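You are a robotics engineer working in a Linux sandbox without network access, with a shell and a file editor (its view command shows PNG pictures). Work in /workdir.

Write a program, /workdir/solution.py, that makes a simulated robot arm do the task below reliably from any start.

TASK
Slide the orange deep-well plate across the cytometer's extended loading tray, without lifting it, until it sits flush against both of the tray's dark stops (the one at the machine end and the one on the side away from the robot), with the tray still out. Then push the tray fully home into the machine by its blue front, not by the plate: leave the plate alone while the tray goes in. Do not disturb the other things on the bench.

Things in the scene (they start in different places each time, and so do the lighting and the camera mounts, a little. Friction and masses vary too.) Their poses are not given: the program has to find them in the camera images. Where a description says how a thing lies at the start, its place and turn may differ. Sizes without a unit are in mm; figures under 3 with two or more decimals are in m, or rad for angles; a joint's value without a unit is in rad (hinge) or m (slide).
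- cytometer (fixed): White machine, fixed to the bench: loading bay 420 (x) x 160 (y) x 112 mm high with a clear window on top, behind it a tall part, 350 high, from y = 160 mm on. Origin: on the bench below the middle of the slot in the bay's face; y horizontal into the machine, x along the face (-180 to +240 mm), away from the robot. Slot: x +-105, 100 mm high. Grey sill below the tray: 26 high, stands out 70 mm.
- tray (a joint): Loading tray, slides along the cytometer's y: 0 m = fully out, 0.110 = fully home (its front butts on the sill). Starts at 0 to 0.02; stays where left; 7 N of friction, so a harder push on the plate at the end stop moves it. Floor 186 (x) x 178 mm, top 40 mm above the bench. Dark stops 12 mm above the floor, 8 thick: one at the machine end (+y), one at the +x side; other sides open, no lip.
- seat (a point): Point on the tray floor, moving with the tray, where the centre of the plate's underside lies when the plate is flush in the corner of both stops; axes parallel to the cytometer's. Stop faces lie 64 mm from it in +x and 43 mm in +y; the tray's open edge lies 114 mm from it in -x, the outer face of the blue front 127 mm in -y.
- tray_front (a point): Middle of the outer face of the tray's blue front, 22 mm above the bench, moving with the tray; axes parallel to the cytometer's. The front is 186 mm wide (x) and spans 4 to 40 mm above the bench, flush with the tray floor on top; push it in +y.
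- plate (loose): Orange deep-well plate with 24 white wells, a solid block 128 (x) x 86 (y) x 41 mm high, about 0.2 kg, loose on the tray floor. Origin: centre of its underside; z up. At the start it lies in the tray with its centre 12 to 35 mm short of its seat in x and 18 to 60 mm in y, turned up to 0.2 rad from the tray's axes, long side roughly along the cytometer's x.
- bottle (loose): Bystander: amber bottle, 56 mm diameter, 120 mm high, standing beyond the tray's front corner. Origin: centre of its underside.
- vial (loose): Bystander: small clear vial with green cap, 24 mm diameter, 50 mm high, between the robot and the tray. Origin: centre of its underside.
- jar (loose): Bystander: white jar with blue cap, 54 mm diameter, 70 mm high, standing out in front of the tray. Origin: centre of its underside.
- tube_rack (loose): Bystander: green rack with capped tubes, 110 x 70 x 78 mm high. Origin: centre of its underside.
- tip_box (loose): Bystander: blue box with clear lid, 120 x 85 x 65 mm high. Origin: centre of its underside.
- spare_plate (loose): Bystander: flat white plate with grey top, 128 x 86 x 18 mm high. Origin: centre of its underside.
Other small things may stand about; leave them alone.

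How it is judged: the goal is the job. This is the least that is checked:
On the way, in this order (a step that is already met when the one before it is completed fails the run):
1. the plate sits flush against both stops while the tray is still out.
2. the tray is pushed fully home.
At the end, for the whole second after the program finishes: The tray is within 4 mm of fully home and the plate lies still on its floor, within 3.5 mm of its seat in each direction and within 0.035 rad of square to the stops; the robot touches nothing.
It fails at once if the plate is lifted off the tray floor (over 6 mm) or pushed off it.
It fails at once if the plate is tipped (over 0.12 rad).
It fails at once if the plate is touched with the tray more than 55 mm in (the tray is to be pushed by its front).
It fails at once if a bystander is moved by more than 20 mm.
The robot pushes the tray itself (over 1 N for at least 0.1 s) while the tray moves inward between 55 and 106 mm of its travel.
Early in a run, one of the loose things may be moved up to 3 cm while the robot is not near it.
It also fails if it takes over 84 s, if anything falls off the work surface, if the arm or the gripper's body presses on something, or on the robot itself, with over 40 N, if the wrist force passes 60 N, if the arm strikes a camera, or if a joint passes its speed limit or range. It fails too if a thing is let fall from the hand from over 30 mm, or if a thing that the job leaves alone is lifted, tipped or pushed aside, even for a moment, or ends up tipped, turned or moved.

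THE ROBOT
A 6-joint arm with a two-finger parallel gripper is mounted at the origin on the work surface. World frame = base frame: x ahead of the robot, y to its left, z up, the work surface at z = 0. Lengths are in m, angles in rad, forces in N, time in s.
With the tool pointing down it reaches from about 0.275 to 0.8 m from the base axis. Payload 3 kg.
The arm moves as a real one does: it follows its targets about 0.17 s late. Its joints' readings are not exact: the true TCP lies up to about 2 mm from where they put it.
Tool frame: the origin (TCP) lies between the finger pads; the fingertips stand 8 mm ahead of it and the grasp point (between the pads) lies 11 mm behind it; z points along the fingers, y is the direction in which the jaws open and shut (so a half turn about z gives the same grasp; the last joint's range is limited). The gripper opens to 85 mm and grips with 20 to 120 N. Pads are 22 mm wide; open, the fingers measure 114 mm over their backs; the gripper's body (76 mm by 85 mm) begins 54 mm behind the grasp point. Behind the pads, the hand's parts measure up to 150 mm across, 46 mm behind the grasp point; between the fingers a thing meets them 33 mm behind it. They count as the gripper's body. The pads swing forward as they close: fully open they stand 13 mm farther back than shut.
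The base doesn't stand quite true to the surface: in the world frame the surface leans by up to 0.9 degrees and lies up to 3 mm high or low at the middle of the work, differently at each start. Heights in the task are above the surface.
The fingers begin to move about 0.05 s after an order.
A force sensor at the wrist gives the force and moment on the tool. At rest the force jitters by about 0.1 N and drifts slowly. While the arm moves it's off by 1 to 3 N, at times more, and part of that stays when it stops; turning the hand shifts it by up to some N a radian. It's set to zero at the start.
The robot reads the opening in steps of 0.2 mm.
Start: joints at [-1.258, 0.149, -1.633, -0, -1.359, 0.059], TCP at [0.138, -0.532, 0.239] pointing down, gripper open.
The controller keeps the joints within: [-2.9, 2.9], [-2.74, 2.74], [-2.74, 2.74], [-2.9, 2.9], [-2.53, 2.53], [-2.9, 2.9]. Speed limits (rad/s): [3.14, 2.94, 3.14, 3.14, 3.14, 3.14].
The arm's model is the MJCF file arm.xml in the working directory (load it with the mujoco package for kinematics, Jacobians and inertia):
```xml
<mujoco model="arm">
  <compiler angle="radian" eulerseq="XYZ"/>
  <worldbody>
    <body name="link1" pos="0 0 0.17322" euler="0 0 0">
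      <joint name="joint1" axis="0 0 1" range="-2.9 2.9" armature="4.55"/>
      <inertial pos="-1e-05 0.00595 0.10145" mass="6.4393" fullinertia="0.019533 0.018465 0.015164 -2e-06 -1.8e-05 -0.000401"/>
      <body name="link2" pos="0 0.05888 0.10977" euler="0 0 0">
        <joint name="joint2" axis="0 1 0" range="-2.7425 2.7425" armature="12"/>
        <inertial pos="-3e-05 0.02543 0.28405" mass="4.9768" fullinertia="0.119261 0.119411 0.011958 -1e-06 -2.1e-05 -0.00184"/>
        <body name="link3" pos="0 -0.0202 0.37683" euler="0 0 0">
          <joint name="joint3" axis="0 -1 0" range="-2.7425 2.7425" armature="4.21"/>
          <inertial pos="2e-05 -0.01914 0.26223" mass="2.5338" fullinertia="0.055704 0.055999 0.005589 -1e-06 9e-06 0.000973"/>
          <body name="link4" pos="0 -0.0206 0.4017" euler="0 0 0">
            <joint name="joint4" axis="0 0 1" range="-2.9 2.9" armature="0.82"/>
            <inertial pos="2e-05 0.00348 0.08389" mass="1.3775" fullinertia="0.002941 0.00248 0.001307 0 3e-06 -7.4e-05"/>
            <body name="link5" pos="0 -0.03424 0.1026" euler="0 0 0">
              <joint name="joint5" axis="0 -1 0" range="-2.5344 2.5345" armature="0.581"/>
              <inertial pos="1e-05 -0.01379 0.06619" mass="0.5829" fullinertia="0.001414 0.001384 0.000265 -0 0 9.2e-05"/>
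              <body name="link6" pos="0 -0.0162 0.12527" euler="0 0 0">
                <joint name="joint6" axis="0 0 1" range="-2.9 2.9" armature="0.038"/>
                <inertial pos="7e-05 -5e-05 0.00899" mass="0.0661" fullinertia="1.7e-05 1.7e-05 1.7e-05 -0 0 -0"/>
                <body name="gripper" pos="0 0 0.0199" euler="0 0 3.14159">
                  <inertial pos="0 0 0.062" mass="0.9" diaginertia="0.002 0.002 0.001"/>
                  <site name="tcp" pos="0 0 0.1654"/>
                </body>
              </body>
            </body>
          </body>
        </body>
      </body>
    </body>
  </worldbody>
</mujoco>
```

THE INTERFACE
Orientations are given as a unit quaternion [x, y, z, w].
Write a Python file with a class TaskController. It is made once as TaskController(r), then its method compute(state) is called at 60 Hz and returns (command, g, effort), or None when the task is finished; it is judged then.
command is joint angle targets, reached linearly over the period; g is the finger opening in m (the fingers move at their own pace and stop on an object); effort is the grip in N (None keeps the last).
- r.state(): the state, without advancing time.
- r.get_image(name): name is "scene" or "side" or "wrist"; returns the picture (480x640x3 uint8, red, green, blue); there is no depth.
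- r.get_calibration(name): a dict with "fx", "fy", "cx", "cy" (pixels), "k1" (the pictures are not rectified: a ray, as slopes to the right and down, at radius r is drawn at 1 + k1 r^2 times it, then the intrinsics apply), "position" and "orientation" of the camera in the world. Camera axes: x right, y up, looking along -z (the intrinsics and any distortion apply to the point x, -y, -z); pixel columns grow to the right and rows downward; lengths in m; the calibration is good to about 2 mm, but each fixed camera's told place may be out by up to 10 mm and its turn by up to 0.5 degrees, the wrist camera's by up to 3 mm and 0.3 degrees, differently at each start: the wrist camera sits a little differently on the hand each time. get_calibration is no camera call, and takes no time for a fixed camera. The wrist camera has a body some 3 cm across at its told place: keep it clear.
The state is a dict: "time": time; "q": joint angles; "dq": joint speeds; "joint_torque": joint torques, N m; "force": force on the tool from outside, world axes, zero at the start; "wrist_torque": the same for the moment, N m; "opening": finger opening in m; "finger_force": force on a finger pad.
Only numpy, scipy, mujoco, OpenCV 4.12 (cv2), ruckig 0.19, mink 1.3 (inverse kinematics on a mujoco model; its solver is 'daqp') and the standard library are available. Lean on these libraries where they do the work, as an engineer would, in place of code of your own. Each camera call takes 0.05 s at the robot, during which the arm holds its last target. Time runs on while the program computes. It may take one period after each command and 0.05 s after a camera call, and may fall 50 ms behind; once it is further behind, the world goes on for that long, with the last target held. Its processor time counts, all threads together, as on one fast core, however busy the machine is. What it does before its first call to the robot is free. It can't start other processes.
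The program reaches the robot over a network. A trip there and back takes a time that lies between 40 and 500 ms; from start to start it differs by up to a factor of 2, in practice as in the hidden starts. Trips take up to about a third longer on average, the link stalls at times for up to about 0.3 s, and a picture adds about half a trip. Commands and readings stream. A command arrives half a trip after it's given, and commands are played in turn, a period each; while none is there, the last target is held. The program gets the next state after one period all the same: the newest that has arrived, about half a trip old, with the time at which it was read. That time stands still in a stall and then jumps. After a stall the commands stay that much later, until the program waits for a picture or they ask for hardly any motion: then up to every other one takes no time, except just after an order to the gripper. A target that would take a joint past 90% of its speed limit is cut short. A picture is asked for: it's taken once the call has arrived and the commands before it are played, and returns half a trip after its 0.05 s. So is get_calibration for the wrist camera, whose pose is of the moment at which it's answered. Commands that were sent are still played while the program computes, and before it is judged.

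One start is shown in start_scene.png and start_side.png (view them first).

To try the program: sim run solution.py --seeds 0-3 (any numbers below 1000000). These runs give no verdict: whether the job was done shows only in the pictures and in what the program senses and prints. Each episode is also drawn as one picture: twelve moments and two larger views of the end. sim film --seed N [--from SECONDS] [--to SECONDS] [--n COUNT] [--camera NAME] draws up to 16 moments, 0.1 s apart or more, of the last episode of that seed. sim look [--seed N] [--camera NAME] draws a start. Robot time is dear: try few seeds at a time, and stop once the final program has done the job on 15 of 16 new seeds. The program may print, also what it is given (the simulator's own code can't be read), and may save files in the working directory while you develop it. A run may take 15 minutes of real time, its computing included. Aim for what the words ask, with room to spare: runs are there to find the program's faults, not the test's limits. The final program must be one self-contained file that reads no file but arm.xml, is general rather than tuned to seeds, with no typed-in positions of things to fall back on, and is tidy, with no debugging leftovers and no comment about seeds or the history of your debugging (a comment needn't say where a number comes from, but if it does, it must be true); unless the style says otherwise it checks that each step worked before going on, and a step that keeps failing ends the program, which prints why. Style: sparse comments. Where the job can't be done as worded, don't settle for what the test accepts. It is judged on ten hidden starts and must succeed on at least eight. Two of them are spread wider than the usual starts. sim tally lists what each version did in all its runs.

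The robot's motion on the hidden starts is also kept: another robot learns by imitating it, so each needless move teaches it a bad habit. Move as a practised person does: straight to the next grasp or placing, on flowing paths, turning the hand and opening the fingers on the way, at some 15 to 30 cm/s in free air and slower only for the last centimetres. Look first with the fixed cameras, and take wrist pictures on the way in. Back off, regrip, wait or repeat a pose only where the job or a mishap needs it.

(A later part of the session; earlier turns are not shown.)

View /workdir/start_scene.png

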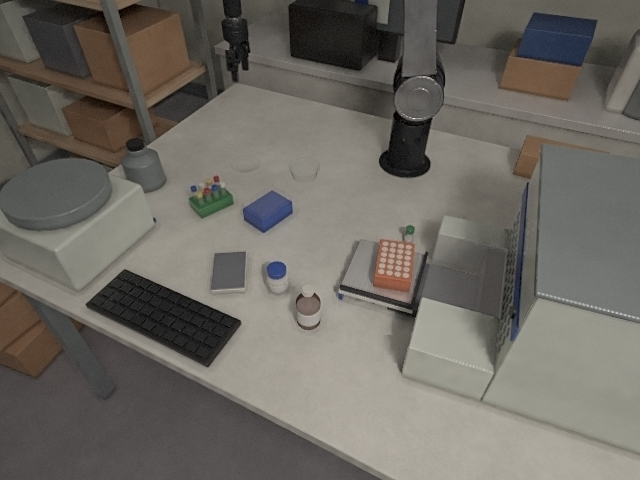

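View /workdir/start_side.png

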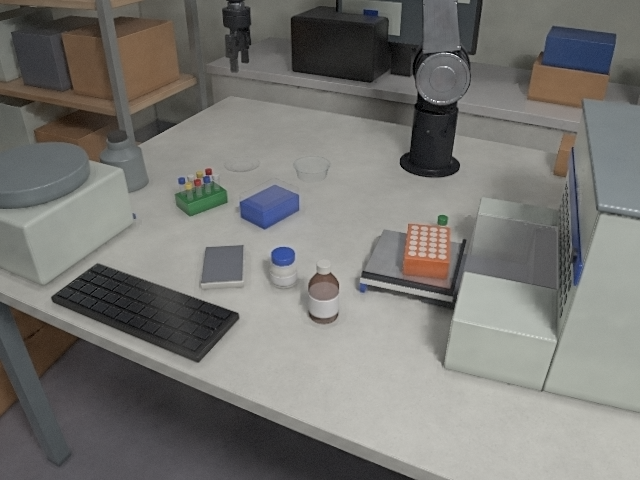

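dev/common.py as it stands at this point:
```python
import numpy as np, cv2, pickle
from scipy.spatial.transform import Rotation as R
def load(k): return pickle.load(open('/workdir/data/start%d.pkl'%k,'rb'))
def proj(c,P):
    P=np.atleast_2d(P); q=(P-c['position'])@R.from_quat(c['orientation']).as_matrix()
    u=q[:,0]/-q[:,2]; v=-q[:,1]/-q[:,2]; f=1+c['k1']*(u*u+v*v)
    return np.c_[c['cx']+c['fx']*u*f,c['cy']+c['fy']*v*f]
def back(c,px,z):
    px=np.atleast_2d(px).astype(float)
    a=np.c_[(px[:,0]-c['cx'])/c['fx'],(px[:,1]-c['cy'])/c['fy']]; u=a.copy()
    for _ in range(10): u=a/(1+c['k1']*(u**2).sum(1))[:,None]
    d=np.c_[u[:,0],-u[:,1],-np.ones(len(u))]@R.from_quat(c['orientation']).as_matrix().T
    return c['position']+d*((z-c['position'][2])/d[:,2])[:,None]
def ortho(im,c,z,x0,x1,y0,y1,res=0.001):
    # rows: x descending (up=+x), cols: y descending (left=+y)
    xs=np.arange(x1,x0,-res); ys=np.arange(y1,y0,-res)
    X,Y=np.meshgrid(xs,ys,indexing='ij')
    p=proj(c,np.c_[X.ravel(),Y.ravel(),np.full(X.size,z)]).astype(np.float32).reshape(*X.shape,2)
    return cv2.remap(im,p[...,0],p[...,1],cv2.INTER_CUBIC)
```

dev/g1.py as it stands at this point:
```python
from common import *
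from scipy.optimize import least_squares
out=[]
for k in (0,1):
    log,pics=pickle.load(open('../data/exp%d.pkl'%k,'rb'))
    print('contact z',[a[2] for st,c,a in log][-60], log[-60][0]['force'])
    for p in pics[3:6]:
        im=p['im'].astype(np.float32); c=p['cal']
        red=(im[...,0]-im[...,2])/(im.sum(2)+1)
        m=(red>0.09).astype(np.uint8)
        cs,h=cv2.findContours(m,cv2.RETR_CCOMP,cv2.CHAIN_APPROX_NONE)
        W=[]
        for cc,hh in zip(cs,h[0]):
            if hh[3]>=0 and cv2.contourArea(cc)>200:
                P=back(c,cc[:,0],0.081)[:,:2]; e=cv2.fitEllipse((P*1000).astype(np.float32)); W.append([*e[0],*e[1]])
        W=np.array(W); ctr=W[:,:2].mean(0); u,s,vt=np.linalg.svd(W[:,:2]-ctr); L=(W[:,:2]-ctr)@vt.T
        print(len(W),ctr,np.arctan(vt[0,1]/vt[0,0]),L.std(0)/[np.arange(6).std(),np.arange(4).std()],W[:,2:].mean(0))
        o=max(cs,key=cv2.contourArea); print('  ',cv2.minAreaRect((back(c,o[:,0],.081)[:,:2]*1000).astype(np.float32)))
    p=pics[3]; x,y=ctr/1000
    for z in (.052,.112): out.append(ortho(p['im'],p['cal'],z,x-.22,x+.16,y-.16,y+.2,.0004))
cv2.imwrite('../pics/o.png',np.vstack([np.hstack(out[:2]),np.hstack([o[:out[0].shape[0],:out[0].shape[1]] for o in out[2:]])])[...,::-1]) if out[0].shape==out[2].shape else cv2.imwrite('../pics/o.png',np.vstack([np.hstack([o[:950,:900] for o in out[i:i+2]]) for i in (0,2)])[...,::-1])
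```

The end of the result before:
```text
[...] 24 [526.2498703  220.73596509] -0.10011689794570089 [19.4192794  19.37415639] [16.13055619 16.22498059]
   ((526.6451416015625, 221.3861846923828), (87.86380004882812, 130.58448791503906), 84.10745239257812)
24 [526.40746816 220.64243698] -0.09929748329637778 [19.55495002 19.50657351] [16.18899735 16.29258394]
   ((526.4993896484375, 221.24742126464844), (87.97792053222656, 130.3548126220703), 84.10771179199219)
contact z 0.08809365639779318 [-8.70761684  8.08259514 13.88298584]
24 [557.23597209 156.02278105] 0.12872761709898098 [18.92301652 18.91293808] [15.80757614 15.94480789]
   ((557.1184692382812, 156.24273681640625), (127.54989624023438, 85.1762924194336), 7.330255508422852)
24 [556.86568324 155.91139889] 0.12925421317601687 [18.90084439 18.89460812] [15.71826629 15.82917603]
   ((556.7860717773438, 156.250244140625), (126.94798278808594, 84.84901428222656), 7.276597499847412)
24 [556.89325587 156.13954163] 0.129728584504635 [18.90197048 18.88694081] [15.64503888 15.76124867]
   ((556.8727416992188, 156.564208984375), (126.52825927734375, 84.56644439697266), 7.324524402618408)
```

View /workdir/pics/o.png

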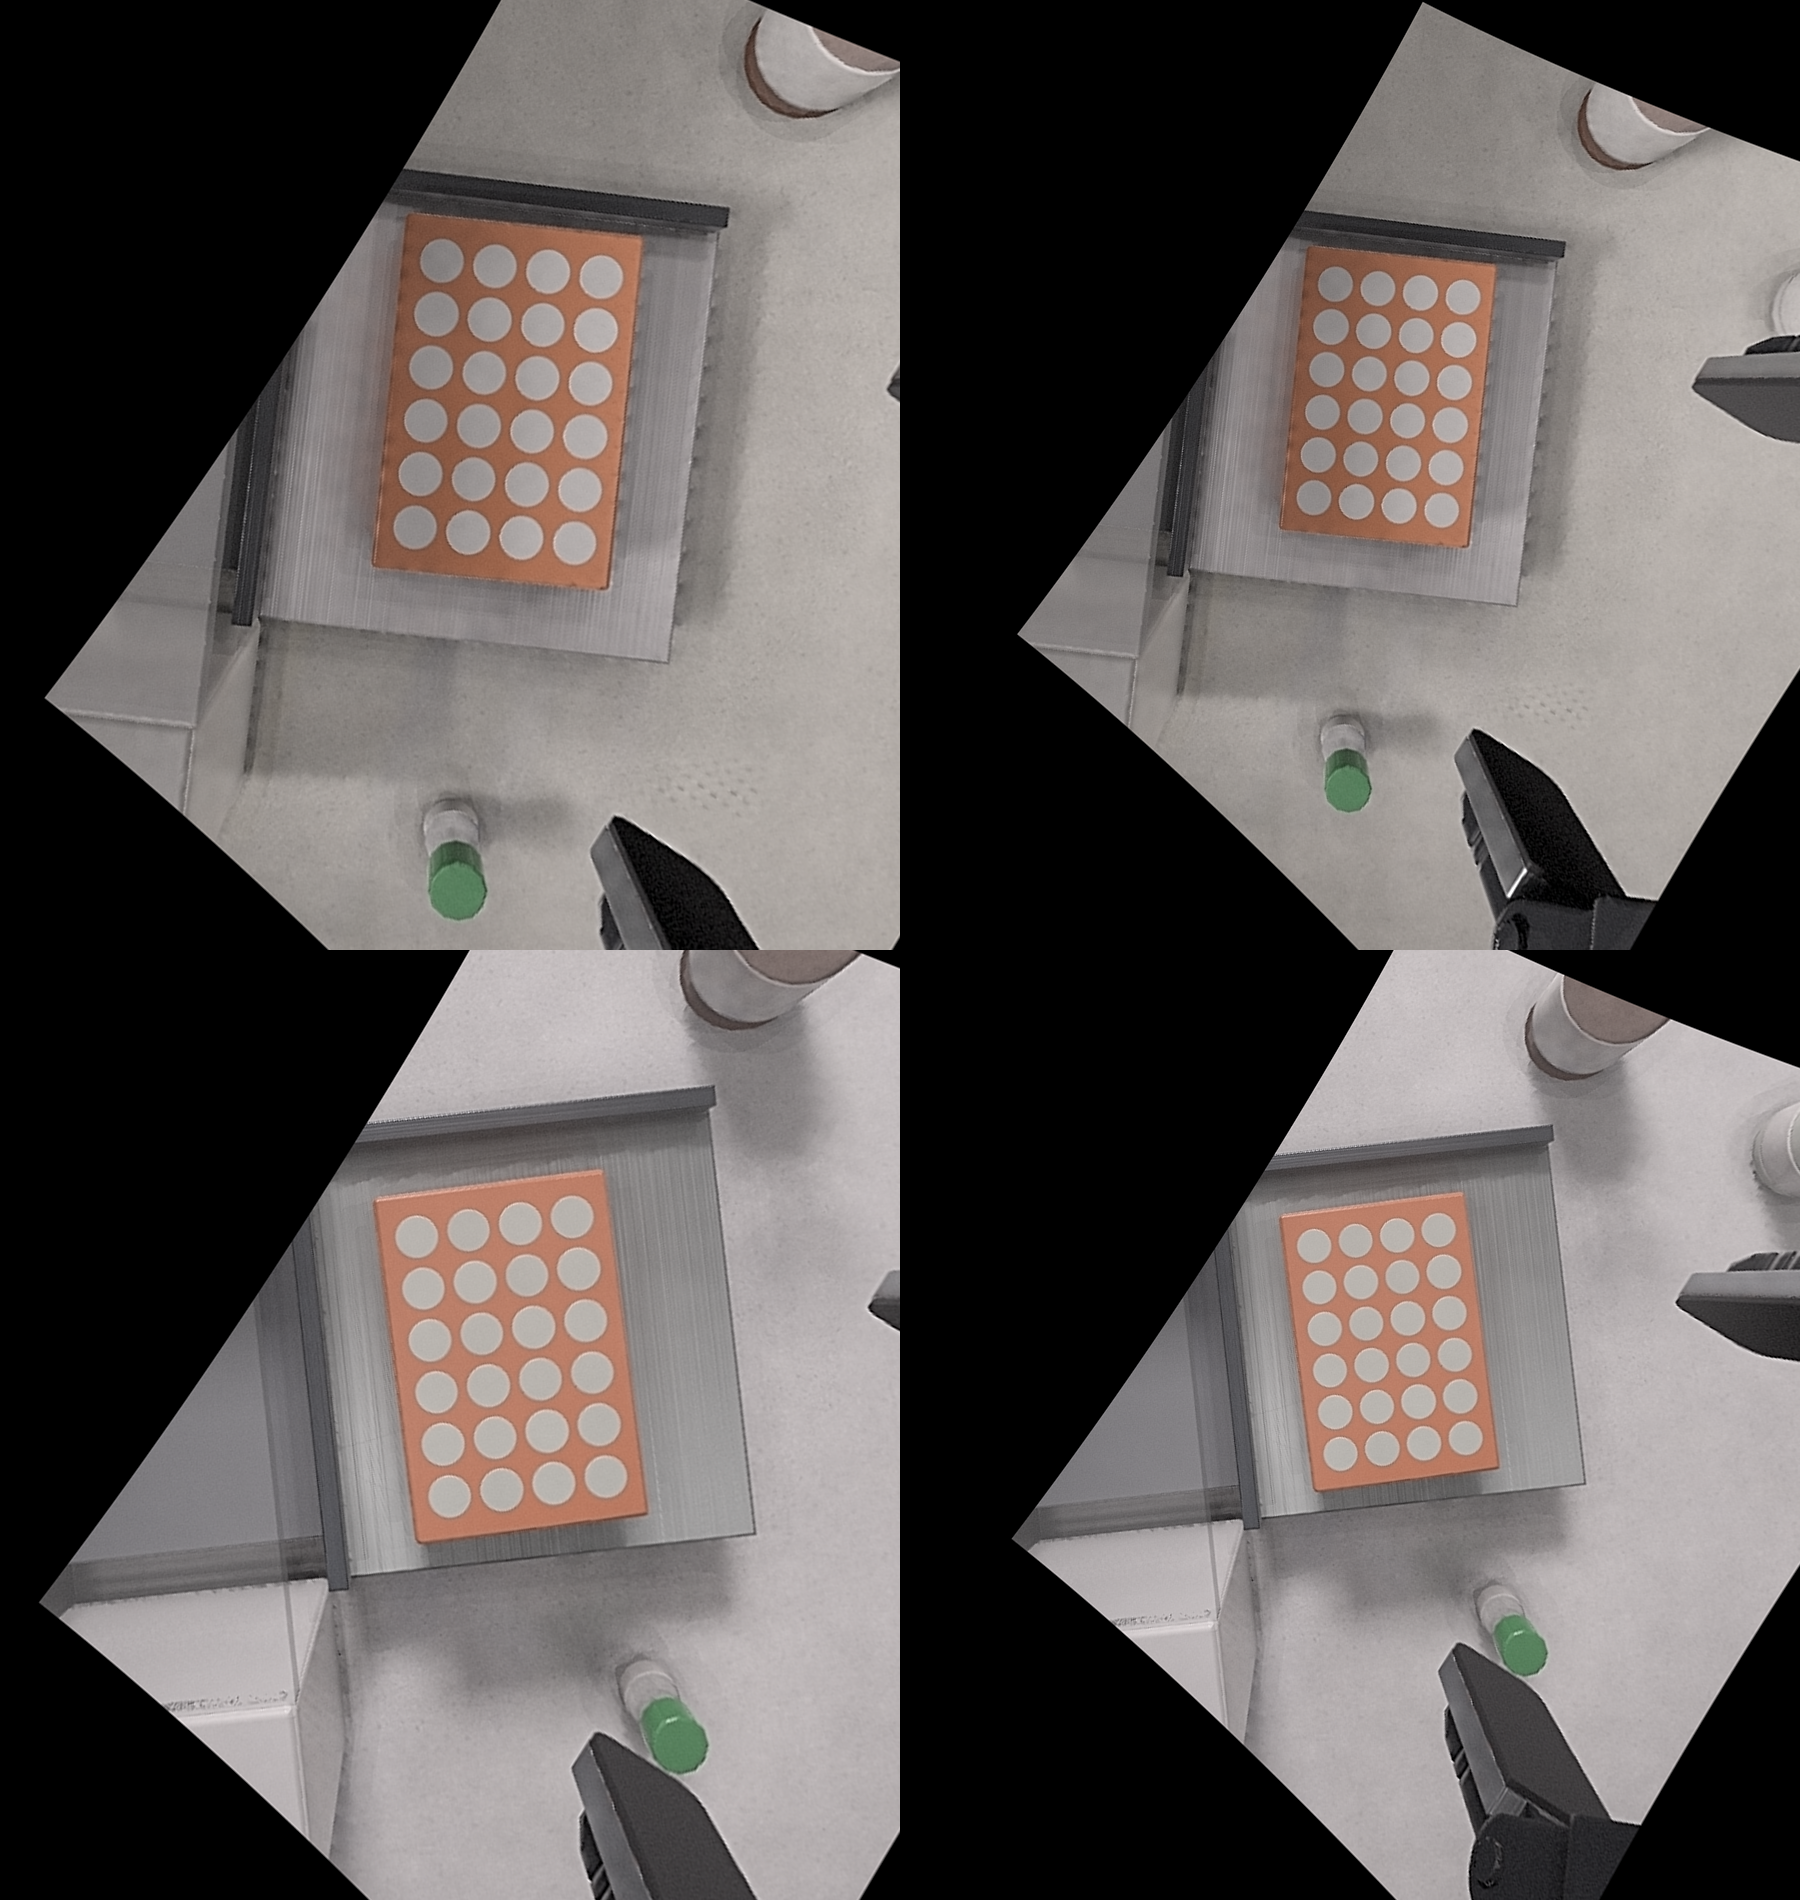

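```bash
cd /workdir/dev; cat > percep.py <<'E'
import cv2
import numpy as np
from scipy.spatial.transform import Rotation

cv2.setNumThreads(1)

# Tray frame: origin at the seat, on the tray floor, axes as the cytometer's.
PLATE = np.array([0.064, 0.043])  # half sizes, and so also where the stop faces lie
PLATE_H, FLOOR_H, BAY_H = 0.041, 0.040, 0.112
STOP_H, STOP_T = 0.012, 0.008
OPEN_X, FRONT_Y = -0.114, -0.127
MID_X = (OPEN_X + PLATE[0] + STOP_T) / 2
WELL_PITCH = 0.019
PAD_W, PAD_GAP, OPEN_TIP, SHUT_TIP = 0.022, 0.0853, -0.005, 0.008
X, Y, Z = np.eye(3)


class Failure(Exception):
    pass


def frame(position=(0, 0, 0), rotation=np.eye(3)):
    T = np.eye(4)
    T[:3, :3], T[:3, 3] = rotation, position
    return T


def planar(x, y, yaw, z=0.0):
    c, s = np.cos(yaw), np.sin(yaw)
    return frame((x, y, z), [[c, -s, 0], [s, c, 0], [0, 0, 1]])


def yaw_of(T):
    return np.arctan2(T[1, 0], T[0, 0])


def camera_pose(calibration):
    """Pose with x right, y down and z ahead."""
    rotation = Rotation.from_quat(calibration["orientation"]).as_matrix()
    return frame(calibration["position"], rotation * [1, -1, -1])


class Lens:
    """Turns a camera's pictures into pinhole pictures, NaN where there is no data."""
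    MARGIN = 30

    def __init__(self, c):
        K = np.array([[c["fx"], 0, c["cx"]], [0, c["fy"], c["cy"]], [0, 0, 1]])
        self.K = K + self.MARGIN * np.outer(X + Y, Z)
        size = (640 + 2 * self.MARGIN, 480 + 2 * self.MARGIN)
        self.maps = cv2.initUndistortRectifyMap(K, np.array([c["k1"], 0, 0, 0]), None, self.K, size, cv2.CV_32FC1)

    def rectify(self, image):
        return cv2.remap(image.astype(np.float32), *self.maps, cv2.INTER_LINEAR, borderValue=(np.nan,) * 3)


class View:
    def __init__(self, image, lens, pose):
        rgb = lens.rectify(image)
        self.K, self.pose = lens.K, pose
        self.redness = np.nan_to_num((rgb[..., 0] - rgb[..., 1]) / (rgb[..., 0] + rgb[..., 1] + 20))
        self.shade = np.log(cv2.cvtColor(rgb, cv2.COLOR_RGB2GRAY) + 20)
        self.orange = (self.redness > 0.10).astype(np.uint8)

    def homography(self, T, origin, du, dv):
        """Maps (u, v) to the pixel of the point origin + u du + v dv of frame T."""
        M = np.linalg.solve(self.pose, T)
        return self.K @ (M[:3, :3] @ np.column_stack([du, dv, origin]) + np.outer(M[:3, 3], Z))

    def edge_profile(self, T, start, end, across, offsets, polarity):
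        """Contrast along the line start-end of frame T, shifted by each of the offsets.

        polarity: +1 if it gets brighter towards `across`, -1 if darker, 0 if either.
        """
        step, count = offsets[1] - offsets[0], 48
        H = self.homography(T, start + across * (offsets[0] - step), across * step,
                            np.subtract(end, start) / (count - 1))
        strip = cv2.warpPerspective(self.shade, H, (len(offsets) + 2, count), borderValue=np.nan,
                                    flags=cv2.INTER_LINEAR | cv2.WARP_INVERSE_MAP)
        rise = strip[:, 2:] - strip[:, :-2]
        rise[np.isnan(rise)] = 0
        contrast = np.tanh(rise / 0.2).mean(axis=0)
        return polarity * contrast if polarity else np.abs(contrast)


def span(reach, step):
    return np.arange(-reach, reach + step / 2, step)


def spot_plate(view):
    """Rough place of the plate: the most orange patch ahead of the robot and within its reach."""
    step, size = 0.004, (170, 300)
    origin = np.array([0.25, -0.6, FLOOR_H + PLATE_H / 2])
    H = view.homography(np.eye(4), origin, X * step, Y * step)
    redness = cv2.warpPerspective(view.redness, H, size, flags=cv2.INTER_LINEAR | cv2.WARP_INVERSE_MAP)
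    _, best, _, (u, v) = cv2.minMaxLoc(cv2.GaussianBlur(np.clip(redness - 0.04, 0, 0.12), None, 0.04 / step))
    return origin[:2] + step * np.array([u, v]), best


def find_plate(view):
    """Pose of the plate's underside from its grid of wells; the plate is then masked out of the view."""
    contours, tree = cv2.findContours(view.orange, cv2.RETR_CCOMP, cv2.CHAIN_APPROX_NONE)
    H = view.homography(np.eye(4), Z * (FLOOR_H + PLATE_H), X, Y)
    wells, parents = [], []
    for contour, (*_, parent) in zip(contours, tree[0] if contours else []):
        if parent >= 0 and len(contour) > 30:
            outline = cv2.perspectiveTransform(contour.astype(np.float32), np.linalg.inv(H))
            centre, axes, _ = cv2.fitEllipse(outline * 1000)
            if 13 < min(axes) and max(axes) < min(19, 1.12 * min(axes)):
                wells.append(complex(*centre) / 1000)
                parents.append(parent)
    if len(wells) < 12:
        raise Failure("the plate's wells are not in view")
    wells = np.array(wells)
    links = (wells[:, None] - wells).ravel()
    links = links[np.abs(np.abs(links) / WELL_PITCH - 1) < 0.2]
    cell = np.abs(links).mean() * np.exp(0.25j * np.angle(np.sum(links ** 4)))
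    grid = np.round((wells - wells[0]) / cell)
    if np.ptp(grid.imag) > np.ptp(grid.real):
        grid = grid * 1j
    if (np.ptp(grid.real), np.ptp(grid.imag)) != (5, 3):
        raise Failure("the plate's grid of wells is incomplete")
    model = np.column_stack([(grid.real - grid.real.min() - 2.5) * WELL_PITCH,
                             (grid.imag - grid.imag.min() - 1.5) * WELL_PITCH, np.zeros(len(grid))])
    pixels = cv2.perspectiveTransform(np.column_stack([wells.real, wells.imag])[None], H)[0]
    _, rvec, tvec = cv2.solvePnP(model, pixels, view.K, None)
    error = np.abs(cv2.projectPoints(model, rvec, tvec, view.K, None)[0][:, 0] - pixels).max()
    plate = view.pose @ frame(tvec[:, 0], cv2.Rodrigues(rvec)[0]) @ frame(-Z * PLATE_H)
    if error > 2 or plate[2, 2] < np.cos(0.06):
        raise Failure("the plate's wells do not form a level grid")
    mask = np.zeros_like(view.orange)
    cv2.fillConvexPoly(mask, cv2.convexHull(contours[parents[0]]), 1)
    view.shade[cv2.dilate(mask, np.ones((5, 5))) > 0] = np.nan
    return plate


def tray_edges(eye):
    """Outlines of the stops and the floor as seen from `eye`, for the x and the y direction."""
    low, high = np.array([OPEN_X, FRONT_Y]), PLATE + STOP_T
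    groups = []
    for axis in (0, 1):
        lines = [(low[axis], 0, 0),
                 (PLATE[axis], STOP_H * (eye[axis] > PLATE[axis]), -1),
                 (high[axis], STOP_H * (eye[axis] < high[axis]), 1)]
        across, along = (X, Y) if axis == 0 else (Y, X)
        groups.append([(across * at + along * low[1 - axis] + Z * z, across * at + along * PLATE[1 - axis] + Z * z,
                        across, polarity) for at, z, polarity in lines])
    return groups


def fit_tray(view, guess, stages):
    """Search for the tray's frame about a guess; a stage is (reach, step, turn, turn step)."""
    for reach, step, turn, turn_step in stages:
        offsets = span(reach, step)
        groups = tray_edges(np.linalg.solve(guess, view.pose)[:2, 3])
        centre = planar(MID_X, FRONT_Y / 3, 0)
        results = []
        for yaw in span(turn, turn_step):
            T = guess @ centre @ planar(0, 0, yaw) @ np.linalg.inv(centre)
            profiles = [sum(view.edge_profile(T, a, b, across, offsets, polarity) for a, b, across, polarity in group)
                        for group in groups]
            scores = [p.max() for p in profiles]
            results.append((sum(scores), scores, T @ planar(*(offsets[p.argmax()] for p in profiles), 0)))
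        _, scores, guess = max(results, key=lambda result: result[0])
    return guess, scores


def camera_shift(view, tool):
    """How far the wrist camera sits from its told place, in the tool frame, from the open pads' outlines."""
    eye = np.linalg.solve(tool, view.pose)[:3, 3]
    offsets = span(0.008, 0.0002)
    normals, distances, sc = [], [], []
    for side in (-1, 1):
        corner = np.array([-PAD_W / 2, side * PAD_GAP / 2, OPEN_TIP])
        for along, across in ((X * PAD_W, -side * Y), (-Z * 0.02, -X)):
            profile = view.edge_profile(tool, corner + 0.25 * along, corner + 0.75 * along, across, offsets, 1)
            profile = np.convolve(profile, np.ones(5) / 5, "same")
            seen = offsets[profile.argmax()] * across
            normal = np.cross(corner + seen - eye, along)
            normals.append(normal / np.linalg.norm(normal))
            distances.append(-normals[-1] @ seen); sc.append(profile.max())
    shift, residual, *_ = np.linalg.lstsq(np.array(normals), np.array(distances))
    return shift, np.sqrt(residual), np.round(sc,2)
E
cat > t1.py <<'E'
from percep import *
import pickle, mujoco, time
from common import load
np.set_printoptions(precision=2,suppress=True,linewidth=150)
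m=mujoco.MjModel.from_xml_path('../arm.xml'); D=mujoco.MjData(m)
def fk(q):
    D.qpos[:]=q; mujoco.mj_kinematics(m,D); return frame(D.site_xpos[0],D.site_xmat[0].reshape(3,3))
def draw(v,im,T):
    im=im.copy()
    for g in tray_edges(np.linalg.solve(T,v.pose)[:2,3]):
        for a,b,_,_ in g:
            for t in np.linspace(0,1,12):
                p=v.homography(T,a+(b-a)*t,X,Y)[:,2]; p=p[:2]/p[2]; cv2.circle(im,tuple(np.round(p*8).astype(int)),6,(0,255,0),-1,cv2.LINE_AA,3)
    return im
def xyt(T): return np.r_[T[:3,3]*1000,np.degrees(yaw_of(T))]
def face(v,T,step):
    off=np.arange(0.02,0.08,step); out=[]
    for x0,x1 in((-.18,-.105),(-.105,.105),(.105,.24)):
        for z in (-.04,.072):
            out.append(v.edge_profile(T,np.array([x0+MID_X,0,z]),np.array([x1+MID_X,0,z]),Y,off,0))
    for x in (-.18,-.105,.105,.24):
        out.append(v.edge_profile(T,np.array([x+MID_X,0,-.04]),np.array([x+MID_X,0,.072]),Y,off,0))
    return off,np.array(out)
if __name__=='__main__':
  ims=[]
  for k in range(8):
    d=load(k)
    for n in ('scene','side'):
        L=Lens(d[n+'_cal']); t=time.time(); v=View(d[n],L,camera_pose(d[n+'_cal']))
        p,b=spot_plate(v)
        T,sc=fit_tray(v,planar(p[0]+.025,p[1]+.04,0,FLOOR_H),[(.07,.0025,.5,.025),(.01,.001,.03,.005)])
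        off,f=face(v,T,.001)
        print(k,n,p*1000,round(b,3),xyt(T),np.array(sc),round(time.time()-t,3),'face',round(off[f.sum(0).argmax()]*1000),(off[f.argmax(1)]*1000).round(),f.max(1))
        im=draw(v,np.nan_to_num(L.rectify(d[n])).astype(np.uint8),T); c=v.homography(T,-.03*Y,X,Y)[:,2]; c=(c[:2]/c[2]).astype(int)
        ims.append(cv2.resize(im[c[1]-80:c[1]+80,c[0]-80:c[0]+80],None,fx=3,fy=3))
    c=d['wrist_cal']; v=View(d['wrist'],Lens(c),camera_pose(c)); s,r,sc=camera_shift(v,fk(d['state']['q'])); print('   shift',s*1000,r*1000,sc)
  cv2.imwrite('../pics/o.png',np.vstack([np.hstack(ims[i:i+4]) for i in range(0,16,4)])[...,::-1])
  ims=[]
  for k in (0,1):
    log,pics=pickle.load(open('../data/exp%d.pkl'%k,'rb'))
    for p in pics[3:6]:
        c=p['cal']; L=Lens(c); t=time.time(); v=View(p['im'],L,camera_pose(c)); tool=fk(p['b']['q'])
        s,r,sc=camera_shift(v,tool); v.pose[:3,3]+=tool[:3,:3]@s
        P=find_plate(v); G=P@planar(0,0,-yaw_of(P))@planar(.025,.04,0)
        T,ts=fit_tray(v,G,[(.05,.0015,.3,.015),(.004,.0004,.015,.003)])
        off,f=face(v,T,.0005)
        print(k,s*1000,r*1000,sc,'plate',xyt(P),np.degrees(P[:2,2]),'tray',xyt(T),np.array(ts),round(time.time()-t,3))
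        print('   face',(off[f.sum(0).argmax()]*1000),(off[f.argmax(1)]*1000).round(1),f.max(1))
        ims.append(draw(v,np.nan_to_num(L.rectify(p['im'])).astype(np.uint8),T))
  cv2.imwrite('../pics/o2.png',np.vstack([np.hstack(ims[i:i+3]) for i in (0,3)])[...,::-1])
E
python t1.py
```

View /workdir/pics/o.png

View /workdir/pics/o2.png

```text
0 scene [542. 220.] 0.046 [525.61 250.49  40.    -6.3 ] [1.15 0.45] 0.031 face 61 [48. 66. 47. 65. 47. 60. 57. 66. 53. 62.] [0.34 0.31 0.35 0.38 0.18 0.48 0.24 0.19 0.32 0.23]
0 side [558. 220.] 0.069 [534.34 263.6   40.    -6.3 ] [1.37 0.62] 0.023 face 47 [32. 48. 20. 46. 27. 46. 40. 50. 24. 48.] [0.47 0.38 0.44 0.47 0.11 0.5  0.21 0.21 0.27 0.49]
   shift [ 1.45 -1.37  0.3 ] [0.13] [0.86 0.99 0.79 0.77]
1 scene [606. 164.] 0.059 [588.37 188.77  40.     6.59] [1.37 1.78] 0.026 face 57 [58. 59. 56. 43. 57. 56. 59. 57. 56. 56.] [0.49 0.22 0.59 0.51 0.25 0.56 0.22 0.43 0.68 0.25]
1 side [610. 164.] 0.067 [581.07 186.39  40.     6.59] [1.51 2.49] 0.023 face 51 [49. 61. 51. 47. 54. 56. 59. 50. 53. 56.] [0.9  0.25 0.79 0.43 0.2  0.87 0.21 0.36 0.78 0.26]
   shift [ 1.02  1.65 -0.29] [0.12] [0.85 0.87 0.68 0.89]
2 scene [614. 104.] 0.061 [605.2  162.09  40.     1.15] [1.58 2.19] 0.026 face 47 [46. 60. 47. 59. 50. 61. 53. 47. 54. 64.] [0.53 0.32 0.84 0.7  0.16 0.6  0.14 0.28 0.61 0.25]
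2 side [626. 112.] 0.072 [604.29 166.07  40.     0.57] [1.34 1.48] 0.024 face 62 [33. 62. 34. 62. 42. 63. 50. 62. 40. 65.] [0.88 0.51 0.91 0.57 0.09 0.86 0.32 0.43 0.19 0.36]
   shift [-0.26 -0.47  0.6 ] [0.12] [0.87 0.98 0.72 0.8 ]
3 scene [654. 216.] 0.061 [640.53 213.76  40.    -4.3 ] [1.28 0.62] 0.025 face 69 [57. 75. 54. 69. 61. 68. 66. 75. 56. 69.] [0.31 0.65 0.66 0.47 0.08 0.44 0.24 0.26 0.34 0.31]
3 side [678. 216.] 0.067 [691.9  209.15  40.    -4.58] [0.91 1.19] 0.023 face 42 [42. 74. 40. 69. 47. 68. 66. 78. 53. 79.] [0.81 0.6  0.76 0.63 0.08 0.48 0.5  0.37 0.24 0.29]
   shift [ 2.05 -0.83 -0.91] [0.12] [0.85 0.99 0.76 0.88]
4 scene [602. 164.] 0.059 [593.58 172.03  40.    -5.44] [1.34 0.54] 0.026 face 69 [42. 69. 42. 73. 46. 70. 54. 70. 50. 69.] [0.35 0.61 0.49 0.44 0.11 0.39 0.24 0.34 0.27 0.46]
4 side [622. 160.] 0.065 [606.99 183.53  40.    -5.73] [1.11 0.73] 0.024 face 53 [27. 52. 20. 52. 30. 54. 39. 53. 33. 55.] [0.43 0.69 0.19 0.38 0.1  0.57 0.46 0.48 0.19 0.61]
   shift [-0.55 -0.47 -3.07] [0.21] [0.84 0.98 0.69 0.84]
5 scene [662. 172.] 0.058 [672.28 203.43  40.    -2.29] [1.89 2.48] 0.026 face 50 [38. 64. 49. 60. 51. 61. 62. 49. 57. 61.] [0.45 0.28 0.94 0.7  0.54 0.92 0.12 0.3  0.61 0.65]
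5 side [674. 176.] 0.071 [670.83 199.08  40.    -1.72] [1.84 1.42] 0.025 face 65 [45. 72. 43. 65. 42. 64. 61. 71. 62. 64.] [0.82 0.38 0.98 0.59 0.24 0.96 0.17 0.3  0.23 0.59]
   shift [-2.15 -1.15 -1.83] [0.08] [0.85 0.98 0.73 0.94]
6 scene [686. 176.] 0.05 [681.58 218.91  40.    -1.43] [1.52 0.75] 0.023 face 47 [39. 44. 39. 50. 42. 47. 38. 45. 39. 47.] [0.43 0.43 0.3  0.47 0.12 0.25 0.31 0.36 0.36 0.49]
6 side [698. 188.] 0.063 [681.23 229.23  40.    -2.29] [1.46 0.94] 0.024 face 34 [34. 43. 23. 54. 35. 47. 35. 44. 28. 47.] [0.56 0.64 0.25 0.44 0.15 0.32 0.55 0.51 0.23 0.77]
   shift [-0.25 -1.41  1.78] [0.01] [0.76 0.95 0.88 0.77]
7 scene [490. 196.] 0.064 [491.61 231.38  40.    -4.01] [1.59 1.95] 0.023 face 47 [46. 58. 46. 57. 53. 58. 53. 60. 55. 62.] [0.7  0.31 0.86 0.69 0.06 0.54 0.36 0.33 0.46 0.18]
7 side [498. 188.] 0.065 [495.37 217.48  40.    -2.58] [1.13 0.71] 0.026 face 63 [45. 67. 43. 64. 50. 62. 61. 68. 46. 63.] [0.66 0.25 0.77 0.36 0.1  0.78 0.32 0.36 0.25 0.34]
   shift [-0.04  0.44  0.31] [0.1] [0.8  0.99 0.68 0.92]
0 [ 1.85 -1.36 -0.3 ] [0.12] [0.87 0.98 0.76 0.78] plate [526.62 224.58  45.05  -5.74] [ 0.11 -0.53] tray [546.34 266.61  45.4   -6.88] [1.1  1.12] 0.033
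   face 46.00000000000003 [45.5 46.  50.  32.  20.  20.  42.  47.  20.  20. ] [0.7  0.27 0.46 0.33 0.   0.   0.07 0.28 0.   0.  ]
0 [ 1.95 -1.34 -0.3 ] [0.08] [0.85 0.98 0.73 0.79] plate [526.23 224.26  45.03  -5.76] [ 0.05 -0.58] tray [545.89 266.17  45.44  -7.22] [0.88 0.79] 0.032
   face 45.00000000000003 [44.5 23.  51.  29.5 20.  20.  33.5 46.  20.  20. ] [0.71 0.07 0.38 0.28 0.   0.   0.03 0.39 0.   0.  ]
0 [ 1.85 -1.36 -0.3 ] [0.13] [0.86 0.98 0.76 0.77] plate [526.36 224.32  45.28  -5.75] [ 0.02 -0.57] tray [545.21 268.26  45.71  -6.36] [1.01 0.53] 0.032
   face 41.50000000000002 [45.  20.  52.5 23.  20.  20.  20.  47.  20.  20. ] [0.38 0.   0.31 0.2  0.   0.   0.   0.31 0.   0.  ]
1 [ 1.43  1.65 -0.89] [0.14] [0.69 0.88 0.66 0.97] plate [558.92 155.95  39.48   7.25] [0.5  0.24] tray [580.46 186.57  39.17   6.02] [1.28 1.96] 0.028
   face 56.500000000000036 [79.  56.5 47.  42.5 20.  20.  57.5 56.  20.  20. ] [0.56 0.37 0.6  0.51 0.   0.   0.45 0.64 0.   0.  ]
1 [ 1.63  1.65 -0.89] [0.14] [0.69 0.55 0.66 0.97] plate [558.63 155.96  39.4    7.2 ] [0.55 0.24] tray [580.55 186.72  39.06   6.02] [1.52 1.94] 0.032
   face 56.000000000000036 [58.  39.  48.  41.  20.  20.  57.5 56.  20.  20. ] [0.31 0.13 0.61 0.43 0.   0.   0.2  0.56 0.   0.  ]
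1 [ 1.63  1.65 -0.89] [0.14] [0.63 0.7  0.69 0.96] plate [558.68 156.23  39.72   7.23] [0.52 0.18] tray [580.47 187.04  39.43   6.19] [1.54 1.95] 0.03
   face 51.00000000000003 [54.5 20.  49.  31.  20.  20.  24.5 56.  20.  20. ] [0.24 0.   0.6  0.38 0.   0.   0.01 0.33 0.   0.  ]
```

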